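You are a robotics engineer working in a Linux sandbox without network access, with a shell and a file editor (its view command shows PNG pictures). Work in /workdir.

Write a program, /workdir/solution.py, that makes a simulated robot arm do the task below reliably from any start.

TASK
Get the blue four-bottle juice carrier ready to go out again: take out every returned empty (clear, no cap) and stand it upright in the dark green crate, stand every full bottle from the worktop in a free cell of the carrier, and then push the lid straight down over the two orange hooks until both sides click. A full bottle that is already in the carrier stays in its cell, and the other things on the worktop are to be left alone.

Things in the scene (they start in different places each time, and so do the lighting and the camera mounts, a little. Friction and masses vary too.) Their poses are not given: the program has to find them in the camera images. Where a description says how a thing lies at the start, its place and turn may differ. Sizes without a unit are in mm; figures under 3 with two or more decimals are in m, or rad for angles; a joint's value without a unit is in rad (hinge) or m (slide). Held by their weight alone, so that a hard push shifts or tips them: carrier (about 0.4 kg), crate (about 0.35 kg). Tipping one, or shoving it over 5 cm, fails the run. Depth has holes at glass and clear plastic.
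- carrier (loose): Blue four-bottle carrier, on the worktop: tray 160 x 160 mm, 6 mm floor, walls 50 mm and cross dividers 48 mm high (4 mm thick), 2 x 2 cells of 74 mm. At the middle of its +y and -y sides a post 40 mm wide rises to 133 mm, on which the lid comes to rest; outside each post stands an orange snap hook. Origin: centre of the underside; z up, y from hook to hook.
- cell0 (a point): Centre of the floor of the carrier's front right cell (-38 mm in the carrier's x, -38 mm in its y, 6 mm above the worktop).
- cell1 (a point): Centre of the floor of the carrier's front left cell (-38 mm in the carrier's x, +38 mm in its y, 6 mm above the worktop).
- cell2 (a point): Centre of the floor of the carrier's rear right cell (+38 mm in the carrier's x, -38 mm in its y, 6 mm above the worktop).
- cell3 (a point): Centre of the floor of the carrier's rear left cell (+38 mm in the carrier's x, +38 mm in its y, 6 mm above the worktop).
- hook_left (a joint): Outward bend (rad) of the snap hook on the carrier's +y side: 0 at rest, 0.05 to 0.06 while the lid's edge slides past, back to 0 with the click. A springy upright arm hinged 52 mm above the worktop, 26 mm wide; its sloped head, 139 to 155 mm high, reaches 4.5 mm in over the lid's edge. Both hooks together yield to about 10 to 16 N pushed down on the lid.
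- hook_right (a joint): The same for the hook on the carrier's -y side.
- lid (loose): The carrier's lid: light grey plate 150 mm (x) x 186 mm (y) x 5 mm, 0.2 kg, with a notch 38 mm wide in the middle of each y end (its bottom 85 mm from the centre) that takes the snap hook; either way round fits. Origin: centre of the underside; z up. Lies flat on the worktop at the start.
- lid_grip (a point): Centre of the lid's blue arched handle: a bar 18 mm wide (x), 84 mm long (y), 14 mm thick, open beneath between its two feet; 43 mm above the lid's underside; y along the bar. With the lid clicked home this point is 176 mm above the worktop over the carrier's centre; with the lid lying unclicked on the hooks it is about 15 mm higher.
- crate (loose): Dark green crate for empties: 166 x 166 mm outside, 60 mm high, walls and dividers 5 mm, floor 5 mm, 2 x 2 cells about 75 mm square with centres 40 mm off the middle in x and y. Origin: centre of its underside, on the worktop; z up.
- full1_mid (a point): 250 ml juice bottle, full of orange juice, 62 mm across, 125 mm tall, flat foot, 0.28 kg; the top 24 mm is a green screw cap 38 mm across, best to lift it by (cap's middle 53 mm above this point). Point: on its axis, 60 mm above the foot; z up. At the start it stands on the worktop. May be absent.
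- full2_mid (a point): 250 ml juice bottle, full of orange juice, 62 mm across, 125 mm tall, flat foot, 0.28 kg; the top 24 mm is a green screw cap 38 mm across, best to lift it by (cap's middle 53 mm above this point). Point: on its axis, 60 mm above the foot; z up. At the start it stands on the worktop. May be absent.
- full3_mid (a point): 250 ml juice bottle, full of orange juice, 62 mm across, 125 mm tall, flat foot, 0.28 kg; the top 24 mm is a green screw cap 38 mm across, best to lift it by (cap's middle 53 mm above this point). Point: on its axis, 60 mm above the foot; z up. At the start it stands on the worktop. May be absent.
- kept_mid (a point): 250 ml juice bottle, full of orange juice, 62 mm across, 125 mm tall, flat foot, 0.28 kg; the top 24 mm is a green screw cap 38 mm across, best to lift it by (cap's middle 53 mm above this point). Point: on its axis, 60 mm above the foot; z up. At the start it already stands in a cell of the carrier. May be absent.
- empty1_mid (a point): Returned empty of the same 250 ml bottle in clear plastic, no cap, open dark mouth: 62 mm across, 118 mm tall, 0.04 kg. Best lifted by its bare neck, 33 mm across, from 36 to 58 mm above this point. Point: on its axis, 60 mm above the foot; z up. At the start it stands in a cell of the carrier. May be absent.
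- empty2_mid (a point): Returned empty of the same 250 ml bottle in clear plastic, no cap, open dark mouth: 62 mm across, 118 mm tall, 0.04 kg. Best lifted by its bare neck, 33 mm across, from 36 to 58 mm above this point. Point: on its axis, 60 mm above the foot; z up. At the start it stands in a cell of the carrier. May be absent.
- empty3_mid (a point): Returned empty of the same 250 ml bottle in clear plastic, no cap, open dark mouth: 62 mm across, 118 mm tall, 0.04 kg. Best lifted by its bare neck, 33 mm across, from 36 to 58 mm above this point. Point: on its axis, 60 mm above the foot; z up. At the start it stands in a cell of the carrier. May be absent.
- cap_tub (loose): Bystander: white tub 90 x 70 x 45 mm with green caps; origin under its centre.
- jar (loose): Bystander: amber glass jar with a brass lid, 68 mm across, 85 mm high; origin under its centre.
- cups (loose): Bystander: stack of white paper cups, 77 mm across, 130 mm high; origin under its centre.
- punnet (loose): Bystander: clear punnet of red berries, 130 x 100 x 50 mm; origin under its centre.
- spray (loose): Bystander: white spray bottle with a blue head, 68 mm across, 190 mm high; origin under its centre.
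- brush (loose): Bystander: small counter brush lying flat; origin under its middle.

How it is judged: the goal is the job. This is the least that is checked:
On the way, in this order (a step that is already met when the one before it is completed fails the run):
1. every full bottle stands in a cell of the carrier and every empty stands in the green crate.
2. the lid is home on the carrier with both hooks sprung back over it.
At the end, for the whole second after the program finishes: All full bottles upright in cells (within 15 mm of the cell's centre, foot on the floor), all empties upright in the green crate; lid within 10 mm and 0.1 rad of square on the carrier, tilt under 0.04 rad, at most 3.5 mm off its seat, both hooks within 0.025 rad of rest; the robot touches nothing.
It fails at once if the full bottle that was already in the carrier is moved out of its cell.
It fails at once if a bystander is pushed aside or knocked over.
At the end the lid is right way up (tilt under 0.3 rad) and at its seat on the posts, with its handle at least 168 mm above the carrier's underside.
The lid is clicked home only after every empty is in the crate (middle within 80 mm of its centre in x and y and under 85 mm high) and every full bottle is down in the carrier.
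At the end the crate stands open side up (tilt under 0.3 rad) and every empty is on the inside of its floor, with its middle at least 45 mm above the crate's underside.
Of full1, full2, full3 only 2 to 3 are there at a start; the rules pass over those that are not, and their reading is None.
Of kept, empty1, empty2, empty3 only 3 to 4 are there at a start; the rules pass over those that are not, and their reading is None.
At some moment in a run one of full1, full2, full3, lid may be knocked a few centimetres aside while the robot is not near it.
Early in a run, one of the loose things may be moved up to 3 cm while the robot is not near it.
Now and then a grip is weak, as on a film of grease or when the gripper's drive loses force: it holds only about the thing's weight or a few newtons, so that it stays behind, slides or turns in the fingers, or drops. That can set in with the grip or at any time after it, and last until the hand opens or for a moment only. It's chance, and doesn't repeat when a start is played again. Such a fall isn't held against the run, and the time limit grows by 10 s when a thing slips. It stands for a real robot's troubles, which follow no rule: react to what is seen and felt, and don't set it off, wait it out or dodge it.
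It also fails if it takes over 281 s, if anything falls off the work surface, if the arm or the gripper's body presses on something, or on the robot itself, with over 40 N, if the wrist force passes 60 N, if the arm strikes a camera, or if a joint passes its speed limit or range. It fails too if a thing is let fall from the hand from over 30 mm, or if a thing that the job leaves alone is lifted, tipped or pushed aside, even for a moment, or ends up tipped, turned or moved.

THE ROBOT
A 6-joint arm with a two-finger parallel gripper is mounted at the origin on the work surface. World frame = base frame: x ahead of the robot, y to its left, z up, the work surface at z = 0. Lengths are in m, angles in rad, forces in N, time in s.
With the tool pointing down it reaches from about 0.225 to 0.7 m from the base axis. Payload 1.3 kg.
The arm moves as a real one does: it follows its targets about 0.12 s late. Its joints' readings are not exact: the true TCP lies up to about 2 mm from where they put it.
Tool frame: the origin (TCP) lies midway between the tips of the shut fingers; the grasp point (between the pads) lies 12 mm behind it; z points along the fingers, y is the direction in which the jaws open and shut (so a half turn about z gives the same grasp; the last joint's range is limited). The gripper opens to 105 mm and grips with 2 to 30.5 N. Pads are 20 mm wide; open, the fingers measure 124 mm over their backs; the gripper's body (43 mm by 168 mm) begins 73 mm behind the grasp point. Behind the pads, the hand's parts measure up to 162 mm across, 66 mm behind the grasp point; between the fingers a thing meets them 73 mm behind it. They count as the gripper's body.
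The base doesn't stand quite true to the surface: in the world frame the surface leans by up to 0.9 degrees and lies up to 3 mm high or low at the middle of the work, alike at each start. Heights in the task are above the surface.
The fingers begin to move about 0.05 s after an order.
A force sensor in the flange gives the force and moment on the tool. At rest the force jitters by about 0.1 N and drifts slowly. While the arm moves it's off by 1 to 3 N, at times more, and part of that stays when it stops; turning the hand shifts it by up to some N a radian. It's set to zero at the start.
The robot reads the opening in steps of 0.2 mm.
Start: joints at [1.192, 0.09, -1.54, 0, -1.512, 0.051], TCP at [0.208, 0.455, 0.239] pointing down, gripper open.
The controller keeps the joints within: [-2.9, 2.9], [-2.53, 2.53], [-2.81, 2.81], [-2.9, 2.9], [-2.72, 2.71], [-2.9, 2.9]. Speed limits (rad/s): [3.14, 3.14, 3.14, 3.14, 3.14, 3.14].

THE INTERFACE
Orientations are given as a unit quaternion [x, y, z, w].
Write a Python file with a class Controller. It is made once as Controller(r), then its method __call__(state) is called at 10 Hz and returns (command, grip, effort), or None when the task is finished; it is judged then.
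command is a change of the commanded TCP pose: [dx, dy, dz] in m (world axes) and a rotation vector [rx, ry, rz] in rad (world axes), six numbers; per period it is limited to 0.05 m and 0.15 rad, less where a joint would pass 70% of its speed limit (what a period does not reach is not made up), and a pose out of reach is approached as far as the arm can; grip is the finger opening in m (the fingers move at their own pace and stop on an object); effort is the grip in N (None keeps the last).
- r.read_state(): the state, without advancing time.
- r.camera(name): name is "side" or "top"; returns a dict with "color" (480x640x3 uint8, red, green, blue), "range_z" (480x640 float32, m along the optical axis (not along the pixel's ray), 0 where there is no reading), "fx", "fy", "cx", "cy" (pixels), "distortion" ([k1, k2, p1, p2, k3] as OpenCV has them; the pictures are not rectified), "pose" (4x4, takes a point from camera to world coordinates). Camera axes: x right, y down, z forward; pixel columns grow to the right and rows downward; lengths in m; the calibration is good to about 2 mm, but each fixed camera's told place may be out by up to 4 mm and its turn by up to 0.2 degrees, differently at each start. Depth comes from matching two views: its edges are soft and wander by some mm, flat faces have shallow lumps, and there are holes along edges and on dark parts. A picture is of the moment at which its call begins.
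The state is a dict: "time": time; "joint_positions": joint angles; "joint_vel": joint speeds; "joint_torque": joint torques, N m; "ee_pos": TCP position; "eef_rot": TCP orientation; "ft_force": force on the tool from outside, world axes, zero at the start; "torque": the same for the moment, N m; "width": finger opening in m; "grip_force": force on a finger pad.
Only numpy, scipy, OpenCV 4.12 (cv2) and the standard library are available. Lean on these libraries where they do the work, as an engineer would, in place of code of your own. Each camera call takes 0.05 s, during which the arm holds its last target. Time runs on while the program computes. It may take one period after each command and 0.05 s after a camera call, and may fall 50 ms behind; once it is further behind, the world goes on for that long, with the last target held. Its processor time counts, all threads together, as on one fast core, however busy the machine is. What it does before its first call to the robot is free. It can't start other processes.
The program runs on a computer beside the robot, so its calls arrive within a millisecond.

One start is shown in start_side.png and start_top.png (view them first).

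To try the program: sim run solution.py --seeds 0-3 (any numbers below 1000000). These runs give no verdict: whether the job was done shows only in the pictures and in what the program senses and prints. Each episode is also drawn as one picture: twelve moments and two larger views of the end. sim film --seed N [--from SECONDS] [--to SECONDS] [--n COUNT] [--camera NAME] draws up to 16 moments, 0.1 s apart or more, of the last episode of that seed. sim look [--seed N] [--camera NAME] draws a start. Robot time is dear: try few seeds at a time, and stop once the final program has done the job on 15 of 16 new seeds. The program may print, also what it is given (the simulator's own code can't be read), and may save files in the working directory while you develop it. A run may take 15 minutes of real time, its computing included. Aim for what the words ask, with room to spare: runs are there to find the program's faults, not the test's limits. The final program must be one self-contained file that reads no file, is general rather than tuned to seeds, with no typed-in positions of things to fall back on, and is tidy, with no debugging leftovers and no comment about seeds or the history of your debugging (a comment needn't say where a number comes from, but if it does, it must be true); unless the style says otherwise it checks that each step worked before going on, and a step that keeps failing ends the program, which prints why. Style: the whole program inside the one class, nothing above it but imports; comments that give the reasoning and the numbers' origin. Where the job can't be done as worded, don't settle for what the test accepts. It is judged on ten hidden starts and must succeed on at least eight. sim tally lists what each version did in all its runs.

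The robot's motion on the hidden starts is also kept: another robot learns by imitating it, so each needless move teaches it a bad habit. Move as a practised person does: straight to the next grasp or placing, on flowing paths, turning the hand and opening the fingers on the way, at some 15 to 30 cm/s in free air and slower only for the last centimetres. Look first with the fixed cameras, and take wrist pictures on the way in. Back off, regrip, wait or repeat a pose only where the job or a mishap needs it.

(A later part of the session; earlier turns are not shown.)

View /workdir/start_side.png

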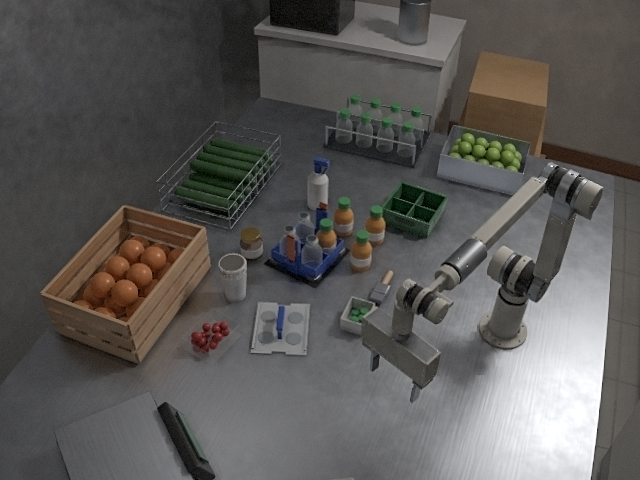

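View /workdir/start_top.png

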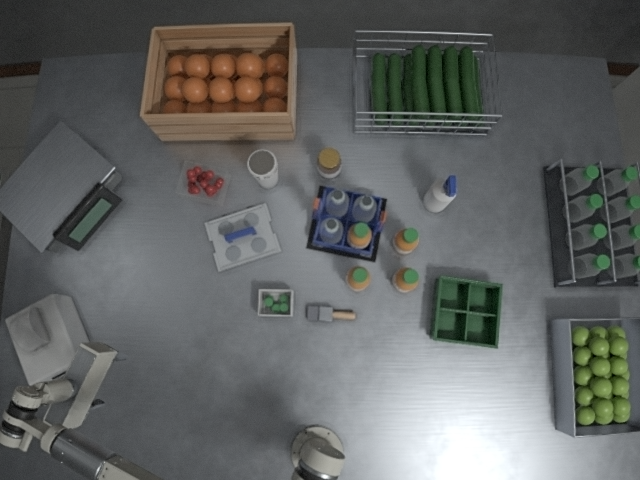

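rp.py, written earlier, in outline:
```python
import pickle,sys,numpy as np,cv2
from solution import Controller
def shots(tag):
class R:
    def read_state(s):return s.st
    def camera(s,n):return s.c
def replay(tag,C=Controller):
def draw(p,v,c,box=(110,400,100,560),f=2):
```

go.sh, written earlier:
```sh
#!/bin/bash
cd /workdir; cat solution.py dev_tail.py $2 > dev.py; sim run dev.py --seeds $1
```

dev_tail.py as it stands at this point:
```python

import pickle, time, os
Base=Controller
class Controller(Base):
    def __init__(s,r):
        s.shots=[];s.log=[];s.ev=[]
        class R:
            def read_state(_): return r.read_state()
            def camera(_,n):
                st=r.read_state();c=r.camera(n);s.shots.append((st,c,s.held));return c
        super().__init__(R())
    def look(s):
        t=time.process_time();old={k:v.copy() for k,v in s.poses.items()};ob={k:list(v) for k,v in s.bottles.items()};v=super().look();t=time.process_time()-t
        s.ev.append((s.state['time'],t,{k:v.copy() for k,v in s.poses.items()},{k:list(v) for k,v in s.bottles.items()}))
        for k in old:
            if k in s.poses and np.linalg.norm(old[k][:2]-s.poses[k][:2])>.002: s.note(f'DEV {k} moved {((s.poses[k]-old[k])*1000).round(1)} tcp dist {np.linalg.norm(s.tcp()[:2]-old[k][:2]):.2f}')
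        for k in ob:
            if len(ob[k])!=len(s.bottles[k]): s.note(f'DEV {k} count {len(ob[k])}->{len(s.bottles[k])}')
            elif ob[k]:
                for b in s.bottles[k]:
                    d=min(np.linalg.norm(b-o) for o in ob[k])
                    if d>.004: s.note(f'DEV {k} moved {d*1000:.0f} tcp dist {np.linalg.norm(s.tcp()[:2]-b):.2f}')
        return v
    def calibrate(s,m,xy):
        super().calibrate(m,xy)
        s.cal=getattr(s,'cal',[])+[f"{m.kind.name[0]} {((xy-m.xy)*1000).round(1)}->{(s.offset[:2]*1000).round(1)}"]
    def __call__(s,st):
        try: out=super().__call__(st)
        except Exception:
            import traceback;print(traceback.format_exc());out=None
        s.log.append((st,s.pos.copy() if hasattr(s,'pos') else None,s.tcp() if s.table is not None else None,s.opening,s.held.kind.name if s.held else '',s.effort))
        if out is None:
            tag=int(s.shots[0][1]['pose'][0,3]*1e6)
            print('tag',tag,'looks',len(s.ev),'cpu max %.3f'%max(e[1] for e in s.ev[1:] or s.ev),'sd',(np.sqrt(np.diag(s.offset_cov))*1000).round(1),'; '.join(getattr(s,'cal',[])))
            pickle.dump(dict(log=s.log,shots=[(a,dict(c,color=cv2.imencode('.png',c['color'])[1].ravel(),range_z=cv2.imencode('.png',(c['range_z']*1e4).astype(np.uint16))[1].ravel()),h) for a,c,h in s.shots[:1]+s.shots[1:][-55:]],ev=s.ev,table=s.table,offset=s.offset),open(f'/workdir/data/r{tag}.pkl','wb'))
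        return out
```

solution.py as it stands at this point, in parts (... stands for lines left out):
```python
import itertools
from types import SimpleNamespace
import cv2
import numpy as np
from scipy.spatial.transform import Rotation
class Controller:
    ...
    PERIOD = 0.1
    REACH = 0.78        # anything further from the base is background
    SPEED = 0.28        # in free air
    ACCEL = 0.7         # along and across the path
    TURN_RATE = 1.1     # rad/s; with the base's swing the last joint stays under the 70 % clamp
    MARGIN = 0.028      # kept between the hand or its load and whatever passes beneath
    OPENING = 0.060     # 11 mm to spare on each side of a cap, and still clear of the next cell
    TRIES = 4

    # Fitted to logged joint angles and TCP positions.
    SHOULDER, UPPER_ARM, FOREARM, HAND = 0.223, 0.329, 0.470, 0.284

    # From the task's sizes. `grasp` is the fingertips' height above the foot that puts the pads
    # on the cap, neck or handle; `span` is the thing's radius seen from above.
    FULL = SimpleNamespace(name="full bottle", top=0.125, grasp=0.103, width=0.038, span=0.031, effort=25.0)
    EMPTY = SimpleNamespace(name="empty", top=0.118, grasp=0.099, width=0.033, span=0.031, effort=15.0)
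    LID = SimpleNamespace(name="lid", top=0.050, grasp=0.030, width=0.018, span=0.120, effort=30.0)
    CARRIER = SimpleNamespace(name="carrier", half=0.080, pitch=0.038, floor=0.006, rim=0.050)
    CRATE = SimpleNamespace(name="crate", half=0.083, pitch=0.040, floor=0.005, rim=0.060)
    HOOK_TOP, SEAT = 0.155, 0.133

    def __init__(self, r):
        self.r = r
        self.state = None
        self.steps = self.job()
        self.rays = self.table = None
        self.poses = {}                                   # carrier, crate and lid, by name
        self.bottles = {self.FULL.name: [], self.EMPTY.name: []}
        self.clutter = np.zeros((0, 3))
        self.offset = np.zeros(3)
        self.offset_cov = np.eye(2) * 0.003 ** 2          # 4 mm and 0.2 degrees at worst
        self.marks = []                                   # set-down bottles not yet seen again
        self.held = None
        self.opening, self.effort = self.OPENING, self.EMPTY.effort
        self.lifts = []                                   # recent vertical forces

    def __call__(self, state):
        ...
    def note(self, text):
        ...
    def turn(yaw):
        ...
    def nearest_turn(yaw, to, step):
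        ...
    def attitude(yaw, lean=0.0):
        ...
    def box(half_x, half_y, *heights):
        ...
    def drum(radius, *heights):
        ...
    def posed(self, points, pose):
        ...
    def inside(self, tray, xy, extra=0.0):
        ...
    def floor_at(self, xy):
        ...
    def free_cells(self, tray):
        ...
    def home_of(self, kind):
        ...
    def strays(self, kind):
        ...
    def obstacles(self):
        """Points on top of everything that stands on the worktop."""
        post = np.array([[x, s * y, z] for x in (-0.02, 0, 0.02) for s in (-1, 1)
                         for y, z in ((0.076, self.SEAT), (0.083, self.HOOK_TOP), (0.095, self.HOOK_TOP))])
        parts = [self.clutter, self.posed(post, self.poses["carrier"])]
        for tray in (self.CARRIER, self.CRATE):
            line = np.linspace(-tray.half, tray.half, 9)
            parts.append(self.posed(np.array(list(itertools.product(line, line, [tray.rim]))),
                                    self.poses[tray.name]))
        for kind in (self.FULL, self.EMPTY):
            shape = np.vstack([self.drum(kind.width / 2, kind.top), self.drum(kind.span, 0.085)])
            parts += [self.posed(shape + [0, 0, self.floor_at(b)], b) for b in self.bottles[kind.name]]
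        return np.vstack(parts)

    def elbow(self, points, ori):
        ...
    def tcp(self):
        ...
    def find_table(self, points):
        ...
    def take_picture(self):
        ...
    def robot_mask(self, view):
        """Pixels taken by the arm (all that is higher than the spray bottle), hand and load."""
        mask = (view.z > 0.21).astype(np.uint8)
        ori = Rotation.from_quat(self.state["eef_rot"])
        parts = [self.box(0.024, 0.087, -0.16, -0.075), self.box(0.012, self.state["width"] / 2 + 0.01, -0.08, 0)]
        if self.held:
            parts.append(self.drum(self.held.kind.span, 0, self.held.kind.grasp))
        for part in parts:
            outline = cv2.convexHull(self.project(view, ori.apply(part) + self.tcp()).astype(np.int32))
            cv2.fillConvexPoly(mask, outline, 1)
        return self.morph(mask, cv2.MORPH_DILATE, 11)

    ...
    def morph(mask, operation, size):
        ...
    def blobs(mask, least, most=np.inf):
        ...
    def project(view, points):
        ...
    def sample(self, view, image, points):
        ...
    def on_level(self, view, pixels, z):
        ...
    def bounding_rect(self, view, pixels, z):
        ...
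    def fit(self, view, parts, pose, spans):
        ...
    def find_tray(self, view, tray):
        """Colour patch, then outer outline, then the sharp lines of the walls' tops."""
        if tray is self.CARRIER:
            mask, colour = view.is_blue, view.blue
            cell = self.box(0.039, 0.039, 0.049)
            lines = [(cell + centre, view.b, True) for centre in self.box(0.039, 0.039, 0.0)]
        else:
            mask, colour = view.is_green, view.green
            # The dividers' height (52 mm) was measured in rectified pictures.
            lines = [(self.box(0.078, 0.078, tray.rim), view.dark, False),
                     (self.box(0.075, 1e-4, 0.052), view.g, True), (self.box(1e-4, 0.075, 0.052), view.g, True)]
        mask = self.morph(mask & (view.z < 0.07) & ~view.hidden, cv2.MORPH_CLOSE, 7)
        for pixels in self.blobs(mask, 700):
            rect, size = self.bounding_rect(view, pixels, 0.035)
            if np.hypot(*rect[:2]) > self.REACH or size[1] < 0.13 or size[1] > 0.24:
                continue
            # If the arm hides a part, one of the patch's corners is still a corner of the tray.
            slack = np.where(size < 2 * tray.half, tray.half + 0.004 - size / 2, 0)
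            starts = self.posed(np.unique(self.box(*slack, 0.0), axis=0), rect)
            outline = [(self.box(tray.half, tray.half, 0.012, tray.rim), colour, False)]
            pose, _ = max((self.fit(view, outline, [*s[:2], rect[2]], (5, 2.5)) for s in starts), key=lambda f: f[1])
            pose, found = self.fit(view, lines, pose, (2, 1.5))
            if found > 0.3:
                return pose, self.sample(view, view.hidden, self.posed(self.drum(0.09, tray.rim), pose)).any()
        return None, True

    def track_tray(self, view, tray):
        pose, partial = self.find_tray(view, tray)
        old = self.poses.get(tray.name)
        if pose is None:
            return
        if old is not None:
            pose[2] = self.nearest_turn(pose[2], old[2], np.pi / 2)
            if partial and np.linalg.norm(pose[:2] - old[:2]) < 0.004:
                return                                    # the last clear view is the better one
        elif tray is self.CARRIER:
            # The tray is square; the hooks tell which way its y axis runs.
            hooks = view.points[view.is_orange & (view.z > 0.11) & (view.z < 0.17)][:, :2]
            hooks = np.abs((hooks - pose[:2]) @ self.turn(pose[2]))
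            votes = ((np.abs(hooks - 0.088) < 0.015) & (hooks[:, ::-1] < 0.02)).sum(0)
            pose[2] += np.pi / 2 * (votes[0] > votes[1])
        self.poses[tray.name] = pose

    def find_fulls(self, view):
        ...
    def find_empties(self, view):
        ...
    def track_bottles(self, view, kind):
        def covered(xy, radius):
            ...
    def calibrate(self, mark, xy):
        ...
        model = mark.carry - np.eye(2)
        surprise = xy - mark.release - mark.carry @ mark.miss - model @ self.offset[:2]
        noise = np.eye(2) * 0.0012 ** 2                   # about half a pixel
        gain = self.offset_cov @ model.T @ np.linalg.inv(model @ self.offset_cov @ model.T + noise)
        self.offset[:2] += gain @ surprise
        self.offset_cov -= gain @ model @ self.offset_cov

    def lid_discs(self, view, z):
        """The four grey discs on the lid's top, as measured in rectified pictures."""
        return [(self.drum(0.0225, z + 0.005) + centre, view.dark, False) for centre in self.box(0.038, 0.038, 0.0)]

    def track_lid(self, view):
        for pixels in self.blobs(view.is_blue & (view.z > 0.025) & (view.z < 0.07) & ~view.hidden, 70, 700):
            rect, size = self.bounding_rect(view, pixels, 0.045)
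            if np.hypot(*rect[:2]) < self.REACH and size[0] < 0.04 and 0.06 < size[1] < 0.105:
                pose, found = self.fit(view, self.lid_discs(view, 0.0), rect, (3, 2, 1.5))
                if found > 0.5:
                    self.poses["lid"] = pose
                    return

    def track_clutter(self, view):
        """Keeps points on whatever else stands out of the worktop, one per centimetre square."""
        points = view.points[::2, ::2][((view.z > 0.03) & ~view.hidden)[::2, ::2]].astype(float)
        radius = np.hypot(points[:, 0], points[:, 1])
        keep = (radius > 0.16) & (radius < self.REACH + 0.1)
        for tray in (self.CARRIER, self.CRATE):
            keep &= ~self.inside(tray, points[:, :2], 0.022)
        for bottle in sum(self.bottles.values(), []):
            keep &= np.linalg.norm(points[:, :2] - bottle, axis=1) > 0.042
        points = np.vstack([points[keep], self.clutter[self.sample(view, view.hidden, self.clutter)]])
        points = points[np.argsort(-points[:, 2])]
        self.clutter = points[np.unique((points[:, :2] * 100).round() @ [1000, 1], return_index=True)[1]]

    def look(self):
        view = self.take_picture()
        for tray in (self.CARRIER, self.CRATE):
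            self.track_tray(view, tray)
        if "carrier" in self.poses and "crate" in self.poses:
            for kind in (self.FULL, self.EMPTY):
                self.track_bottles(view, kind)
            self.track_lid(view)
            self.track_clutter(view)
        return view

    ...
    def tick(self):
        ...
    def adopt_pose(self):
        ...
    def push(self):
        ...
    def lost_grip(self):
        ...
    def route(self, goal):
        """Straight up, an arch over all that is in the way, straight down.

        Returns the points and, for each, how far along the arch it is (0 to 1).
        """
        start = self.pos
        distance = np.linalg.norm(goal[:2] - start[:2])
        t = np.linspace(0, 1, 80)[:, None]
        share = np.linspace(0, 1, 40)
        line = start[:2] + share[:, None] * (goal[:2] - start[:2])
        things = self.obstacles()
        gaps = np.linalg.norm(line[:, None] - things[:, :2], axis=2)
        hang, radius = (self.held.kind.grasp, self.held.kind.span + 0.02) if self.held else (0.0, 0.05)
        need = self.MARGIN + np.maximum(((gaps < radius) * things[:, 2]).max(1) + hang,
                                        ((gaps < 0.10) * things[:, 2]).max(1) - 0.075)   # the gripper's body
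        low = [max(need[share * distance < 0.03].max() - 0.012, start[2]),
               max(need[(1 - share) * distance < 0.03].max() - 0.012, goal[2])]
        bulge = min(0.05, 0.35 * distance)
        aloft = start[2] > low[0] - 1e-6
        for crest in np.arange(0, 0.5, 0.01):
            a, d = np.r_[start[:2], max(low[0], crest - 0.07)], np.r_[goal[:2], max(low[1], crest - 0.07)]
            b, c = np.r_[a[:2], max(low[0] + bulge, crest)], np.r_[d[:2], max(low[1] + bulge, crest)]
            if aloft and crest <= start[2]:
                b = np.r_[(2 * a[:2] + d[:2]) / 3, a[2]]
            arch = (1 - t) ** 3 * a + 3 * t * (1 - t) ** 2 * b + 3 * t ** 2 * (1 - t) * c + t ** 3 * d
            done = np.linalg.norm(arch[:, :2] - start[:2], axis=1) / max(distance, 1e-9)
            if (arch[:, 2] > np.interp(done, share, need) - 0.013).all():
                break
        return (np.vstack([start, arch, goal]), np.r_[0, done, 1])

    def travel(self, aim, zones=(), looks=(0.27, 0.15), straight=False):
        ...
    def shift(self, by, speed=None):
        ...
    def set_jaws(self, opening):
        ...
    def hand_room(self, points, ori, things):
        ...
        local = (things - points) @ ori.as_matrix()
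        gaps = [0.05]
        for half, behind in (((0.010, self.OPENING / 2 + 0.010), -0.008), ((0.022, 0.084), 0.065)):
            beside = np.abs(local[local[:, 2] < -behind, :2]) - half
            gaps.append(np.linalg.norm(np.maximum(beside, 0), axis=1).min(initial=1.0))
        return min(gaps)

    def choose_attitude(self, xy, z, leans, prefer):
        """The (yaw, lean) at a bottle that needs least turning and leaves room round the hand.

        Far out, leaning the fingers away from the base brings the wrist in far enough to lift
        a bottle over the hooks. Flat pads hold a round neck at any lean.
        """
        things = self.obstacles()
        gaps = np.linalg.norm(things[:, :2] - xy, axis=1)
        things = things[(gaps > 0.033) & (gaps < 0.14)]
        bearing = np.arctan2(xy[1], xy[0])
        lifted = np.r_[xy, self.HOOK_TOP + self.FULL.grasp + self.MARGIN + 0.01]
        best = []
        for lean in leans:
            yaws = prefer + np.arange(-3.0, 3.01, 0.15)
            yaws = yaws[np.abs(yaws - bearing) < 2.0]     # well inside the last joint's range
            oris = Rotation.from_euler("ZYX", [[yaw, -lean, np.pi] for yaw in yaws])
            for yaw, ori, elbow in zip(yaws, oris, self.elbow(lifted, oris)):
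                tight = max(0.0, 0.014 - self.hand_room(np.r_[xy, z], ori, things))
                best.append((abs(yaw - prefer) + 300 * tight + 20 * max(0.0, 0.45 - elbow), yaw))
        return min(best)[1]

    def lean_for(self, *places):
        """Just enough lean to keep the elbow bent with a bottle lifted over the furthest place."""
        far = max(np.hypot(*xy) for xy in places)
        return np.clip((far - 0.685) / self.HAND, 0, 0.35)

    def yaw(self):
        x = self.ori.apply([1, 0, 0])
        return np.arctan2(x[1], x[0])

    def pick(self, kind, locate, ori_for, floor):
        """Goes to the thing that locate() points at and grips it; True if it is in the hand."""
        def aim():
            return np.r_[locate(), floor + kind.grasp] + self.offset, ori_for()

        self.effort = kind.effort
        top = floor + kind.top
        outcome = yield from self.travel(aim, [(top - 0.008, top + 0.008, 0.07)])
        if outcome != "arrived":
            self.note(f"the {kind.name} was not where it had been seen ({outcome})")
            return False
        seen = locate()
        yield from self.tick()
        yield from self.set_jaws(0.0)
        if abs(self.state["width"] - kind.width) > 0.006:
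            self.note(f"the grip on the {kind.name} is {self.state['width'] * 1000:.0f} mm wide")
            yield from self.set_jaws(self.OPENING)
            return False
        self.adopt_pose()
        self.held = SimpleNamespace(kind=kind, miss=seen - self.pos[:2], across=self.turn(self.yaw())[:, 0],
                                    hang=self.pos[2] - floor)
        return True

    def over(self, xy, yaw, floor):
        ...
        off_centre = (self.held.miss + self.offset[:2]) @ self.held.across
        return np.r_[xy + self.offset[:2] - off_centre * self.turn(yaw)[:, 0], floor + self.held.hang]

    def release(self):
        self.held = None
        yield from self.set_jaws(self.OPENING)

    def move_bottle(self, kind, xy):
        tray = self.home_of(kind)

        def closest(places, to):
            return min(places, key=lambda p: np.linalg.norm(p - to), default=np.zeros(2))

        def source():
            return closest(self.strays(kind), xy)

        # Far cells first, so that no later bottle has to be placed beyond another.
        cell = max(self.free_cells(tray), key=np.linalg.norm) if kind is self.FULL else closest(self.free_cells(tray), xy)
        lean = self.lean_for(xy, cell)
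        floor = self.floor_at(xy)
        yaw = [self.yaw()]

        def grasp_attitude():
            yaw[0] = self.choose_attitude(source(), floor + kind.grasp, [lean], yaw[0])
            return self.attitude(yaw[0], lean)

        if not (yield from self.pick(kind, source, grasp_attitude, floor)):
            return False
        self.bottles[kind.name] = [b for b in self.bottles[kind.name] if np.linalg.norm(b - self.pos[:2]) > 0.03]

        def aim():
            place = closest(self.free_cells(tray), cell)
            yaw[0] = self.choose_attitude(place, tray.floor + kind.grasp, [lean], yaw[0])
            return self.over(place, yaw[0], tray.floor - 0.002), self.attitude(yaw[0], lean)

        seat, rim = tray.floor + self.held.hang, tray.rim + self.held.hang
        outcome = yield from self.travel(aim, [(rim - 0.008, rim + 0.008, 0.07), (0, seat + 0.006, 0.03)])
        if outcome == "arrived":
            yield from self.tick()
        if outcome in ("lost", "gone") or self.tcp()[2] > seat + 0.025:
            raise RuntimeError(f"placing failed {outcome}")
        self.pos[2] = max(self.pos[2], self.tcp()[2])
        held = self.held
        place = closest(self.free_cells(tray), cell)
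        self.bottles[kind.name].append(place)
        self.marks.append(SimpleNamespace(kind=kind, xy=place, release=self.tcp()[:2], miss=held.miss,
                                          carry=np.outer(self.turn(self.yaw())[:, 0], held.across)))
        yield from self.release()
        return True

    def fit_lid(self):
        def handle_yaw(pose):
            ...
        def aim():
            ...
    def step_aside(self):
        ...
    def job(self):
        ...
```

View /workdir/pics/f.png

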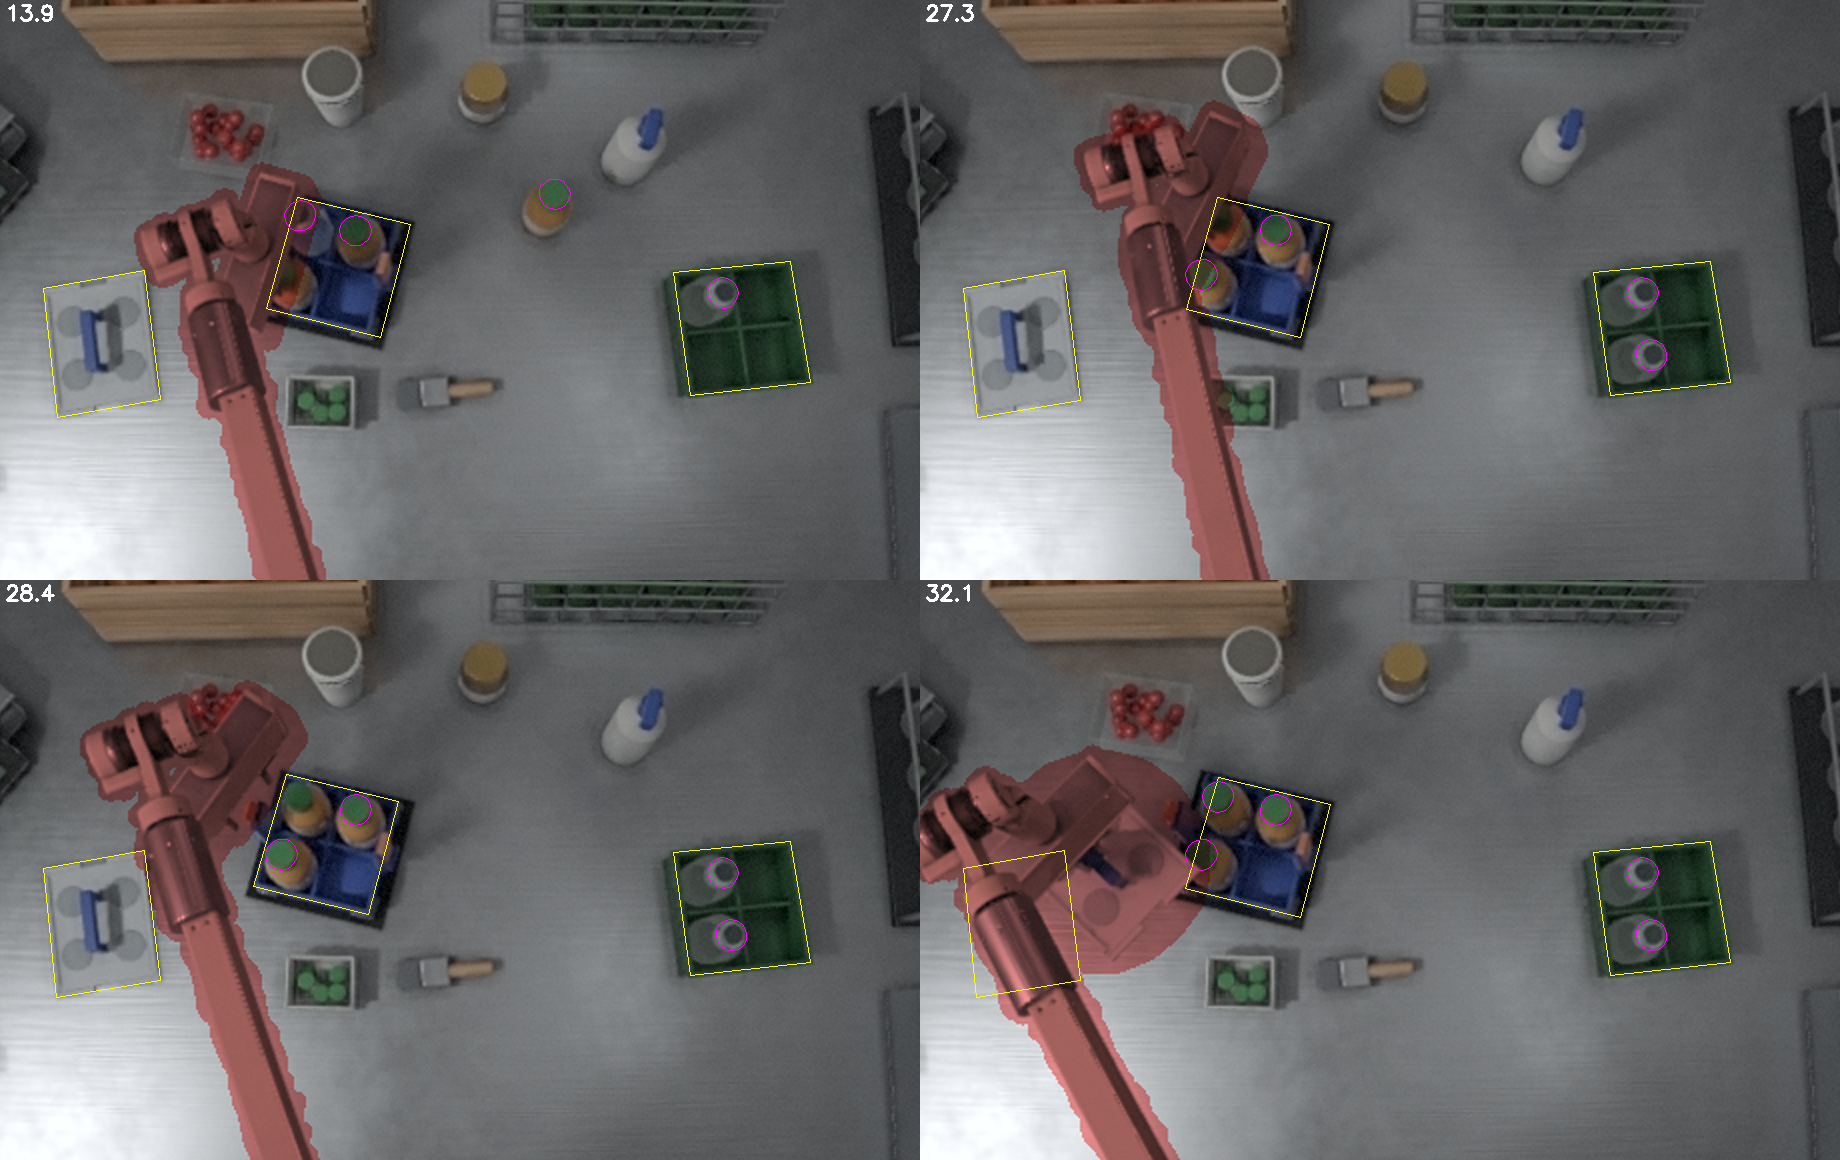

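```bash
cd /workdir; python3 - <<'E'
s=open('solution.py').read()
def rep(a,b,new):
    global s
    i=s.index(a);j=s.index(b,i) if b else len(s);s=s[:i]+new+s[j:]
def sub(a,b):
    global s
    assert s.count(a)==1,(a,s.count(a));s=s.replace(a,b)
rep('        mask = self.morph(mask & (view.z < 0.07)','    def track_tray','''        mask = mask & (view.z < 0.07) & ~view.hidden
        votes = mask * 1.0 - (~mask & ~view.hidden & (np.abs(view.z) < 0.02))
        for rows, cols in self.blobs(self.morph(mask, cv2.MORPH_CLOSE, 7), 700):
            rect, size = self.bounding_rect(view, (rows, cols), 0.035)
            if np.hypot(*rect[:2]) > self.REACH or not 0.13 < size[1] < 0.24:
                continue
            # The square that takes in most colour and least bare worktop: hooks that stick out of
            # the patch, or a part hidden by the arm, don't lead it astray.
            steps = np.arange(-60, 61) * 0.0025
            grid = np.array(np.meshgrid(steps, steps, [0.04], indexing="ij")).reshape(3, -1).T
            score = cv2.blur(self.sample(view, votes, self.posed(grid, rect)).reshape(121, 121), (67, 67))
            start = self.posed(grid[[score.argmax()]], rect)[0]
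            outline = [(self.box(tray.half, tray.half, 0.012, tray.rim), colour, False)]
            pose, outer = self.fit(view, outline, [*start[:2], rect[2]], (3.5, 2.5))
            pose, inner = self.fit(view, lines, pose, (2, 1.5))
            covered = self.sample(view, view.hidden, self.posed(self.drum(0.085, tray.rim), pose)).mean()
            self.dbg = (tray.name, outer, inner, covered, pose)
            if outer > 0.35 and inner > 0.35:
                return pose, covered > 0
        return None, True

''')
sub('''        pose, partial = self.find_tray(view, tray)
        old = self.poses.get(tray.name)
''','''        old = self.poses.get(tray.name)
        if old is not None and self.inside(tray, self.tcp()[:2], 0.03):
            return                                        # mostly hidden under the hand
        pose, partial = self.find_tray(view, tray)
''')
rep('    def lid_discs','    def track_clutter','''    def measure_lid(self, view, pose, z, hidden_ok=False):
        """Refines a guess of the lid's pose and of its underside's height z; None if it isn't there.

        The plate's depth gives height and tilt; the four grey discs on its top (their size and
        place were measured in rectified pictures) give x, y and yaw.
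        """
        spots = np.array(list(itertools.product((-0.06, -0.05, -0.04, 0.04, 0.05, 0.06), np.linspace(-0.07, 0.07, 20), [z])))
        spots = self.posed(spots, pose)
        points = self.sample(view, view.points, spots)[~self.sample(view, view.hidden | view.hole, spots)].astype(float)
        points = points[np.abs(points[:, 2] - z) < 0.045]
        if len(points) < 30:
            return None
        slope_x, slope_y, top = np.linalg.lstsq(np.c_[points[:, :2] - pose[:2], np.ones(len(points))], points[:, 2], rcond=None)[0]
        slope = np.array([slope_x, slope_y])
        if np.hypot(*slope) < 0.06:                       # level, as far as the depth's lumps can tell
            slope, top = np.zeros(2), np.median(points[:, 2])
            top = z + 0.005 if abs(top - z - 0.005) < 0.004 else top
        normal = np.r_[-slope, 1] / np.linalg.norm(np.r_[slope, 1])
        tilt = Rotation.align_vectors(self.posed(normal[None], [0, 0, -pose[2]]), [[0, 0, 1]])[0]
        discs = [(tilt.apply(self.drum(0.0225, 0) + centre) + [0, 0, top], view.dark, False)
                 for centre in self.box(0.038, 0.038, 0.0)]
        pose, found = self.fit(view, discs, pose, (3, 2, 1.5))
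        self.dbg = found
        if found < (0.15 if hidden_ok else 0.5):
            return None
        return SimpleNamespace(pose=pose, base=np.r_[pose[:2], top] - 0.005 * normal, normal=normal)

    def track_lid(self, view):
        """The handle is a blue bar; the lid may lie on the worktop or, later, on top of things."""
        for pixels in self.blobs(view.is_blue & (view.z > 0.025) & ~view.hidden, 70, 700):
            z = np.percentile(view.z[pixels], 70) - 0.047
            z = 0.0 if z < 0.008 else z
            rect, size = self.bounding_rect(view, pixels, z + 0.045)
            if np.hypot(*rect[:2]) < self.REACH and size[0] < 0.04 and 0.06 < size[1] < 0.115:
                lid = self.measure_lid(view, rect, z)
                if lid:
                    self.lid = lid
                    return

''')
sub("        self.poses = {}                                   # carrier, crate and lid, by name\n","        self.poses = {}                                   # of carrier and crate, by name\n        self.lid = None\n")
sub("            self.track_lid(view)\n","            if not (self.held and self.held.kind is self.LID):\n                self.track_lid(view)\n")
sub("span=0.031, effort=15.0","span=0.031, effort=25.0")
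sub("        return np.vstack(parts)\n\n    def elbow","""        if self.lid:
            shape = np.vstack([self.box(0.075, 0.093, 0.005), self.box(0.009, 0.042, self.LID.top), [0, 0, self.LID.top]])
            parts.append(self.posed(shape + [0, 0, self.lid.base[2]], self.lid.pose))
        return np.vstack(parts)

    def elbow""")
sub("            parts.append(self.drum(self.held.kind.span, 0, self.held.kind.grasp))","""            if self.held.kind is not self.LID:
                parts.append(self.drum(self.held.kind.span, 0, self.held.kind.grasp))""")
sub("        return self.morph(mask, cv2.MORPH_DILATE, 11)","        return self.morph(mask, cv2.MORPH_DILATE, 9)")
sub("        aloft = start[2] > low[0] - 1e-6\n","        aloft = start[2] > need[0] + 0.02\n")
rep('    def pick(self','    def over(','''    def pick(self, kind, locate):
        """Goes to locate() = (foot of the thing, attitude) and grips; True if it is in the hand."""
        def aim():
            foot, ori = locate()
            up = -ori.apply([0, 0, 1]) if kind is self.LID else np.array([0, 0, 1])
            return foot + kind.grasp * up + self.offset, ori

        self.effort = kind.effort
        top = locate()[0][2] + kind.top
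        outcome = yield from self.travel(aim, [(top - 0.008, top + 0.008, 0.08)])
        if outcome != "arrived":
            self.note(f"the {kind.name} is not where it was seen")
            return False
        seen = aim()[0] - self.offset
        yield from self.tick()
        yield from self.set_jaws(0.0)
        if abs(self.state["width"] - kind.width) > 0.006:
            self.note(f"the grip on the {kind.name} is {self.state['width'] * 1000:.0f} mm wide")
            yield from self.set_jaws(self.OPENING)
            return False
        self.adopt_pose()
        self.held = SimpleNamespace(kind=kind, miss=seen[:2] - self.pos[:2], across=self.turn(self.yaw())[:, 0],
                                    hang=kind.grasp + self.pos[2] - seen[2])
        return True

''')
rep('    def move_bottle',None,'''    def wrench(self):
        """Force and moment, averaged over a short standstill."""
        readings = []
        for _ in range(5):
            yield from self.tick()
            readings.append(np.r_[self.state["ft_force"], self.state["torque"]])
        return np.mean(readings[2:], axis=0)

    def step_off_wall(self):
        """The foot has met a wall's top: the moment tells on which side, and the hand shifts away."""
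        pressed = yield from self.wrench()
        yield from self.shift([0, 0, self.tcp()[2] - self.pos[2] + 0.008])
        force, moment = np.split(pressed - (yield from self.wrench()), 2)
        moment -= np.cross([0, 0, -self.SENSOR - self.held.hang], force)
        side = np.array([-moment[1], moment[0]])
        self.note(f"the {self.held.kind.name} met a wall {force.round(1)} {(side / force[2]).round(3)}")
        yield from self.shift(np.r_[-0.005 * side / np.linalg.norm(side), 0])

    def move_bottle(self, kind, xy):
        """Takes the bottle at xy to a free cell of its tray; True if it was set down there."""
        tray = self.home_of(kind)

        def closest(places, to):
            return min(places, key=lambda p: np.linalg.norm(p - to), default=np.zeros(2))

        cell = closest(self.free_cells(tray), xy)
        lean, yaw = self.lean_for(xy, cell), self.yaw()

        def source():
            nonlocal xy, yaw
            xy = closest(self.strays(kind), xy)
            yaw = self.choose_yaw(xy, self.floor_at(xy) + kind.grasp, lean, yaw)
            return np.r_[xy, self.floor_at(xy)], self.attitude(yaw, lean)

        def target():
            nonlocal cell, yaw
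            cell = closest(self.free_cells(tray), cell)
            yaw = self.choose_yaw(cell, tray.floor + kind.grasp, lean, yaw)
            return self.over(cell, yaw, tray.floor - 0.002), self.attitude(yaw, lean)

        if not (yield from self.pick(kind, source)):
            return False
        self.bottles[kind.name] = [b for b in self.bottles[kind.name] if np.linalg.norm(b - xy) > 0.03]
        seat, rim = tray.floor + self.held.hang, tray.rim + self.held.hang
        zones = [(rim - 0.008, rim + 0.008, 0.08), (0, seat + 0.005, 0.03)]
        outcome = yield from self.travel(target, zones)
        for attempt in itertools.count():
            # A bottle that slid in the fingers lands up to 25 mm early; a wall is 44 mm up or more.
            if outcome != "touched" or self.tcp()[2] < seat + 0.03:
                break
            if attempt == self.TRIES:
                raise RuntimeError(f"the {kind.name} won't go into the {tray.name}")
            yield from self.step_off_wall()
            outcome = yield from self.shift([0, 0, seat - 0.002 - self.pos[2]], 0.06)
        if outcome == "gone":
            raise RuntimeError(f"the cell of the {tray.name} is no longer free")
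        if outcome == "lost":
            self.note(f"the {kind.name} slipped from the hand")
            yield from self.release()
            return False
        if outcome == "arrived":
            yield from self.tick()
        self.pos[2] = max(self.pos[2], self.tcp()[2])     # takes the pressure off
        self.bottles[kind.name].append(cell)
        self.marks.append(SimpleNamespace(kind=kind, xy=cell, release=self.tcp()[:2], miss=self.held.miss,
                                          carry=np.outer(self.turn(self.yaw())[:, 0], self.held.across)))
        yield from self.release()
        return True

    def handle_yaw(self, pose):
        """Along the lid's handle, the way round that turns the hand least within the last joint's range."""
        bearing = np.arctan2(pose[1], pose[0])
        return self.nearest_turn(pose[2] + np.pi / 2, np.clip(self.yaw(), bearing - 0.7, bearing + 0.7), np.pi)

    def lid_over_carrier(self, tolerance):
        carrier, lid = self.poses["carrier"], self.lid.pose
        return (np.linalg.norm(lid[:2] - carrier[:2]) < tolerance
                and abs(self.nearest_turn(lid[2], carrier[2], np.pi) - carrier[2]) < 0.08)

    def lid_is_home(self):
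        """On the hooks it would lie 15 mm higher; with one side clicked, 7 mm higher and 0.09 rad askew."""
        return self.lid_over_carrier(0.008) and self.lid.base[2] < self.SEAT + 0.005 and self.lid.normal[2] == 1

    def centre_lid(self):
        """The camera sees the held lid beside the hand; compared with the carrier, its own error drops out."""
        view = self.take_picture()
        guess = np.r_[self.poses["carrier"][:2], self.yaw() + np.pi / 2]
        lid = self.measure_lid(view, guess, self.tcp()[2] - self.held.hang, hidden_ok=True)
        if lid:
            error = self.poses["carrier"][:2] - lid.pose[:2] - (self.pos - self.tcp())[:2]
            self.note(f"DEV centre {(error * 1000).round(1)} {self.dbg:.2f} {lid.base[2] - self.tcp()[2] + self.held.hang:.4f} {lid.normal}")
            self.pos[:2] += np.clip(error, -0.008, 0.008)

    def press_lid(self):
        """Down until the force is well over the 16 N to which the hooks yield.

        Should the pads slide down the handle, the fingertips go on to push on the plate.
        """
        free = np.median(self.lifts)
        while self.state["ft_force"][2] - free < 22 and self.tcp()[2] > self.SEAT - 0.005:
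            self.pos[2] -= 0.0025
            yield from self.tick()
        self.note(f"DEV pressed {self.tcp()[2] - self.held.hang:.4f}")
        self.pos[2] = self.tcp()[2]
        yield from self.tick()

    def fit_lid(self):
        """Takes the lid to the carrier and clicks it on; True if the camera then finds it home."""
        yaw = self.handle_yaw(self.lid.pose)

        def source():
            tilt = Rotation.align_vectors([self.lid.normal], [[0, 0, 1]])[0]
            return self.lid.base, tilt * self.attitude(self.nearest_turn(self.lid.pose[2] + np.pi / 2, yaw, np.pi))

        def target():
            carrier = self.poses["carrier"]
            along = self.nearest_turn(carrier[2] + np.pi / 2, yaw, np.pi)
            return self.over(carrier[:2], along, self.HOOK_TOP + 0.006), self.attitude(along)

        on_hooks = self.lid_over_carrier(0.005)
        if not (yield from self.pick(self.LID, source)):
            return False
        if not on_hooks:
            lid, self.lid, yaw = self.lid, None, self.handle_yaw(self.poses["carrier"])
            if (yield from self.travel(target, looks=(0.27,))) == "lost":
                self.note("the lid slipped from the hand")
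                yield from self.release()
                return False
            self.centre_lid()
        yield from self.press_lid()
        self.lid = SimpleNamespace(pose=self.poses["carrier"], base=np.r_[self.poses["carrier"][:2], self.HOOK_TOP],
                                   normal=np.array([0, 0, 1]))
        yield from self.release()
        yield from self.step_aside()
        self.note(f"DEV lid {((self.lid.pose - self.poses['carrier']) * 1000).round(1)} {self.lid.base[2]:.4f} {self.lid.normal}")
        return self.lid_is_home()

    def step_aside(self):
        """Swings the hand to the left of where it works, so that the arm doesn't hide that place."""
        xy = self.tcp()[:2]
        goal = np.r_[self.turn(0.40) @ xy * min(1, 0.55 / np.hypot(*xy)), 0.26]
        yield from self.travel(lambda: (goal, self.attitude(self.yaw())), looks=())
        self.look()

    def job(self):
        self.look()
        self.adopt_pose()
        for _ in range(10):
            todo = [(np.linalg.norm(b - self.pos[:2]), n, b) for n, kind in enumerate((self.EMPTY, self.FULL))
                    if self.free_cells(self.home_of(kind)) for b in self.strays(kind)]
            if not todo:
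                break
            _, n, xy = min(todo, key=lambda job: job[0])
            if not (yield from self.move_bottle((self.EMPTY, self.FULL)[n], xy)):
                yield from self.step_aside()
        for _ in range(3):
            if (yield from self.fit_lid()):
                return self.note("done")
            yield from self.step_aside()
''')
rep('    def choose_attitude','    def lean_for','''    def choose_yaw(self, xy, z, lean, prefer):
        """The yaw at a bottle that needs least turning, leaves room round the hand and is in reach."""
        things = self.obstacles()
        gaps = np.linalg.norm(things[:, :2] - xy, axis=1)
        things = things[(gaps > 0.033) & (gaps < 0.14)]
        yaws = prefer + 0.15 * np.arange(-20, 21)
        yaws = yaws[np.abs(yaws - np.arctan2(xy[1], xy[0])) < 2.0]     # well inside the last joint's range
        oris = Rotation.from_euler("ZYX", [[yaw, -lean, np.pi] for yaw in yaws])
        room = np.array([self.hand_room(np.r_[xy, z], ori, things) for ori in oris])
        elbow = self.elbow(np.r_[xy, self.HOOK_TOP + self.FULL.grasp + self.MARGIN], oris)
        cost = np.abs(yaws - prefer) + 300 * np.maximum(0, 0.012 - room) + 20 * np.maximum(0, 0.45 - elbow)
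        return yaws[cost.argmin()]

''')
sub('''        """Just enough lean to keep the elbow bent with a bottle lifted over the furthest place."""''','''        """Far out, leaning the fingers away from the base brings the wrist in far enough to lift a
        bottle over the hooks. Flat pads hold a round neck at any lean, which is kept while carrying.
        """''')
sub("    # From the task's sizes.","    SENSOR = 0.15       # from the force sensor to the TCP\n\n    # From the task's sizes.")
open('solution.py','w').write(s)
E
sed -i "s/    if 'lid' in p.poses: .*/    if p.lid: poly(p.posed(p.box(.075,.093,p.lid.base[2]+.005),p.lid.pose),(0,255,255))/" rp.py
cat > t1.py <<'E'
from rp import *
import time
class C(Controller):
    def find_tray(s,v,t):
        s.dbg=None;o=super().find_tray(v,t)
        if s.dbg: print('  %s %.2f %.2f cov %.2f'%s.dbg[:4],((s.dbg[4]-s.poses.get(t.name,s.dbg[4]))[:2]*1000).round(1),end='')
        return o
for p,st,c in replay(sys.argv[1],C):
    print('%.1f'%st['time'],end='');t=time.process_time();p.look();print(' cpu %.3f'%(time.process_time()-t),p.lid and p.lid.base)
E
python3 t1.py 338551
```

```text
0.0  carrier 0.74 0.54 cov 0.00 [0. 0.]  crate 0.82 0.94 cov 0.00 [0. 0.]
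Traceback (most recent call last):
  File "/workdir/t1.py", line 9, in <module>
    print('%.1f'%st['time'],end='');t=time.process_time();p.look();print(' cpu %.3f'%(time.process_time()-t),p.lid and p.lid.base)
                                                          ~~~~~~^^
  File "/workdir/solution.py", line 441, in look
    self.track_lid(view)
    ~~~~~~~~~~~~~~^^^^^^
  File "/workdir/solution.py", line 415, in track_lid
    lid = self.measure_lid(view, rect, z)
  File "/workdir/solution.py", line 389, in measure_lid
    points = self.sample(view, view.points, spots)[~self.sample(view, view.hidden | view.hole, spots)].astype(float)
             ~~~~~~~~~~~^^^^^^^^^^^^^^^^^^^^^^^^^^
  File "/workdir/solution.py", line 219, in sample
    cols, rows = np.clip(self.project(view, points).round().astype(int), 0, np.array(image.shape[::-1]) - 1).T
                 ~~~~~~~^^^^^^^^^^^^^^^^^^^^^^^^^^^^^^^^^^^^^^^^^^^^^^^^^^^^^^^^^^^^^^^^^^^^^^^^^^^^^^^^^^^^
ValueError: operands could not be broadcast together with shapes (120,2) () (3,)
```

```bash
cd /workdir; python3 - <<'E'
s=open('solution.py').read()
s=s.replace("np.array(image.shape[::-1]) - 1).T","np.array(image.shape[1::-1]) - 1).T")
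s=s.replace("np.arange(-60, 61) * 0.0025","np.arange(-30, 31) * 0.005").replace("reshape(121, 121), (67, 67))","reshape(61, 61), (33, 33))")
open('solution.py','w').write(s)
E
python3 t1.py 338551
```

```text
0.0  carrier 0.75 0.54 cov 0.00 [0. 0.]  crate 0.82 0.94 cov 0.00 [0. 0.] cpu 0.135 [0.456 0.459 0.   ]
1.1  carrier 0.76 0.49 cov 0.00 [-0.1 -0.4]  crate 0.86 0.94 cov 0.00 [-0.   0.1] cpu 0.080 [0.456 0.459 0.   ]
1.6  carrier 0.68 0.52 cov 0.00 [-0.   0.2]  crate 0.79 0.92 cov 0.00 [ 0.1 -0.2] cpu 0.071 [0.456 0.459 0.   ]
3.1  crate 0.78 0.93 cov 0.00 [ 0.1 -0. ] cpu 0.058 [0.456 0.459 0.   ]
5.2  carrier 0.72 0.60 cov 0.00 [-0.2  0.4]  crate 0.83 0.93 cov 0.00 [-0.1  0.1] cpu 0.076 [0.456 0.459 0.   ]
5.8  carrier 0.76 0.60 cov 0.00 [-0.1 -0.2]  crate 0.72 0.88 cov 0.05 [0.  0.2] cpu 0.078 [0.456 0.459 0.   ]
7.7  carrier 0.76 0.57 cov 0.00 [0.2 0.1] cpu 0.059 [0.456 0.459 0.   ]
9.6  carrier 0.75 0.61 cov 0.00 [-0.  0.]  crate 0.74 0.80 cov 0.10 [ 0.  -0.1] cpu 0.072 [0.456 0.459 0.   ]
11.1  carrier 0.74 0.57 cov 0.00 [-0.1 -0. ]  crate 0.86 0.86 cov 0.00 [ 0.1 -0.1] cpu 0.087 [0.456 0.459 0.   ]
11.7  crate 0.84 0.84 cov 0.00 [-0. -0.] cpu 0.067 [0.456 0.459 0.   ]
13.9  crate 0.84 0.84 cov 0.00 [ 0.1 -0.2] cpu 0.058 [0.456 0.459 0.   ]
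15.9  crate 0.81 0.86 cov 0.00 [0.  0.1] cpu 0.056 [0.456 0.459 0.   ]
18.4  carrier 0.69 0.57 cov 0.00 [ 0.2 -0.4]  crate 0.88 0.84 cov 0.00 [-0.1  0.2] cpu 0.070 [0.456 0.459 0.   ]
18.9  carrier 0.73 0.57 cov 0.00 [ 0.1 -0.2]  crate 0.68 0.80 cov 0.25 [-0.1 -0.1] cpu 0.060 [0.456 0.459 0.   ]
20.9  carrier 0.69 0.56 cov 0.00 [0.1 0.3] cpu 0.055 [0.456 0.459 0.   ]
21.6  carrier 0.71 0.56 cov 0.00 [-0.1 -0.1] cpu 0.060 [0.456 0.459 0.   ]
22.2  carrier 0.72 0.57 cov 0.00 [-0.  -0.1]  crate 0.67 0.71 cov 0.25 [ 0.2 -0. ] cpu 0.083 [0.456 0.459 0.   ]
23.6  carrier 0.69 0.57 cov 0.00 [0.  0.1]  crate 0.87 0.78 cov 0.00 [ 0.2 -0.3] cpu 0.079 [0.456 0.459 0.   ]
24.5  carrier 0.69 0.56 cov 0.00 [-0.1  0. ]  crate 0.86 0.78 cov 0.00 [0.1 0.2] cpu 0.082 [0.456 0.459 0.   ]
24.9  carrier 0.50 0.50 cov 0.30 [0.3 0.1]  crate 0.86 0.78 cov 0.00 [-0.1 -0.1] cpu 0.084 [0.456 0.459 0.   ]
27.3  crate 0.84 0.80 cov 0.00 [ 0.  -0.1] cpu 0.066 [0.456 0.459 0.   ]
28.4  crate 0.86 0.80 cov 0.00 [ 0. -0.] cpu 0.065 [0.456 0.459 0.   ]
28.8  carrier 0.73 0.49 cov 0.00 [-0.3 -0.8]  crate 0.86 0.78 cov 0.00 [-0.1  0.2] cpu 0.079 [0.456 0.459 0.   ]
30.2  carrier 0.73 0.47 cov 0.00 [0.2 0.2]  crate 0.84 0.79 cov 0.00 [0.  0.1] cpu 0.065 [0.456 0.459 0.   ]
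31.6  carrier 0.73 0.50 cov 0.00 [-0.4 -0.1]  crate 0.87 0.78 cov 0.00 [ 0.1 -0. ] cpu 0.068 [0.456 0.459 0.   ]
32.1  carrier 0.59 0.40 cov 0.00 [ 0.4 -0.2]  crate 0.83 0.80 cov 0.00 [ 0.  -0.1] cpu 0.072 [0.456 0.459 0.   ]
34.6  crate 0.85 0.77 cov 0.00 [ 0.1 -0.2] cpu 0.056 [0.456 0.459 0.   ]
36.4  crate 0.86 0.80 cov 0.00 [-0.1  0.2] cpu 0.062 [0.541 0.126 0.143]
```

```bash
cd /workdir; sed -i 's/outer > 0.35 and inner > 0.35/outer > 0.4 and inner > 0.28/' solution.py; sed -i "s/if len(ob\[k\])!=len(s.bottles\[k\]): s.note/if len(ob[k])!=len(s.bottles[k]): s.state['time']>0 and s.note/" dev_tail.py; ./go.sh 5-8
```

```text
seed 5: ran (39.88 s, 0.43 s of it while the program computed)
  peaks (forces smoothed over 0.04 s; joint_speed as a share of its limit): {'wrist_N': 25.3, 'joint_speed': 0.24}
  printed:
    36.0 s: DEV pressed 0.1327
    38.2 s: DEV full bottle count 3->0
    38.2 s: DEV lid [ 2.3 -0.5 -2.1] 0.1331 [-0. -0.  1.]
    38.2 s: done
    tag 332398 looks 26 cpu max 0.114 sd [1.3 2.2] e [0.4 1.6]->[ 0.3 -0.2]; e [0.6 1.6]->[ 0.4 -0.2]; f [-0.1 -0.5]->[ 0.5 -0.2]; f [0.3 0.4]->[ 0.4 -0.4]
seed 6: ran (51.88 s, 0.53 s of it while the program computed)
  peaks (forces smoothed over 0.04 s; joint_speed as a share of its limit): {'wrist_N': 23.24, 'joint_speed': 0.32}
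  printed:
    21.2 s: DEV carrier moved [  2.5  11.6 -76.6] tcp dist 0.17
    21.2 s: DEV full bottle moved 7 tcp dist 0.18
    21.2 s: DEV full bottle moved 21 tcp dist 0.14
    21.2 s: DEV empty count 2->1
    21.9 s: the full bottle slipped from the hand
    22.0 s: DEV empty count 1->2
    23.5 s: DEV full bottle count 3->4
    26.1 s: the full bottle slipped from the hand
    27.7 s: DEV full bottle count 3->4
    46.5 s: DEV centre [-1.3 -2.7] 0.27 0.0000 [-0. -0.  1.]
    48.0 s: DEV pressed 0.1343
    50.1 s: DEV full bottle count 4->0
    50.1 s: DEV lid [2.5 0.2 2.5] 0.1353 [-0. -0.  1.]
    50.1 s: done
    tag 360447 looks 38 cpu max 0.118 sd [1.4 2.7] e [-1.1  1.3]->[ 1.4 -0.6]; e [0.5 0.7]->[ 1.6 -0.7]; f [-0.1  1.1]->[ 1.9 -0.9]; f [-0.1 -0.2]->[ 2.  -0.9]
seed 7: ran (49.76 s, 0.61 s of it while the program computed)
  peaks (forces smoothed over 0.04 s; joint_speed as a share of its limit): {'wrist_N': 22.26, 'joint_speed': 0.25}
  printed:
    32.3 s: DEV carrier moved [-8.  -3.9 -5.3] tcp dist 0.57
    32.3 s: DEV full bottle moved 18 tcp dist 0.54
    32.3 s: DEV full bottle moved 7 tcp dist 0.52
    36.0 s: DEV empty count 3->2
    36.5 s: DEV empty count 2->3
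    44.4 s: DEV centre [ 2.  -0.9] 0.35 0.0000 [-0. -0.  1.]
    45.9 s: DEV pressed 0.1325
    46.1 s: DEV empty count 3->2
    47.9 s: DEV full bottle count 3->0
    47.9 s: DEV empty count 2->3
    47.9 s: DEV lid [ 1.9 -0.  -2.5] 0.1347 [-0. -0.  1.]
    47.9 s: done
    tag 320802 looks 36 cpu max 0.114 sd [1.  1.5] e [1.2 0.1]->[-0.7  0.3]; f [-1.7  0.5]->[ 0.1 -0. ]; e [ 1.9 -0.2]->[-0.3  0.1]; f [-1.1  0.6]->[ 0.1 -0. ]; e [ 2.5 -1.7]->[0.8 2.1]; f [-1.6  1.8]->[0.8 1.4]
seed 8: ran (41.59 s, 0.44 s of it while the program computed)
  peaks (forces smoothed over 0.04 s; joint_speed as a share of its limit): {'wrist_N': 25.15, 'joint_speed': 0.46}
  printed:
    22.4 s: the full bottle slipped from the hand
    24.4 s: DEV full bottle count 2->3
    37.6 s: DEV pressed 0.1326
    39.9 s: DEV full bottle count 3->0
    39.9 s: DEV lid [ 2.1 -0.5  1.3] 0.1340 [-0. -0.  1.]
    39.9 s: done
    tag 354434 looks 26 cpu max 0.108 sd [1.3 2.2] f [-1.8 -0.9]->[ 1.2 -0.5]; e [ 2.9 -0.6]->[-0.4 -1.3]; e [1.4 0.5]->[-0.6 -1.4]; f [ 0.3 -0.1]->[-0.7 -1.4]
seed 5 drawn, picture: /workdir/pics/film_21_5.png
seed 6 drawn, picture: /workdir/pics/film_21_6.png
seed 7 drawn, picture: /workdir/pics/film_21_7.png
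seed 8 drawn, picture: /workdir/pics/film_21_8.png
4 run
```

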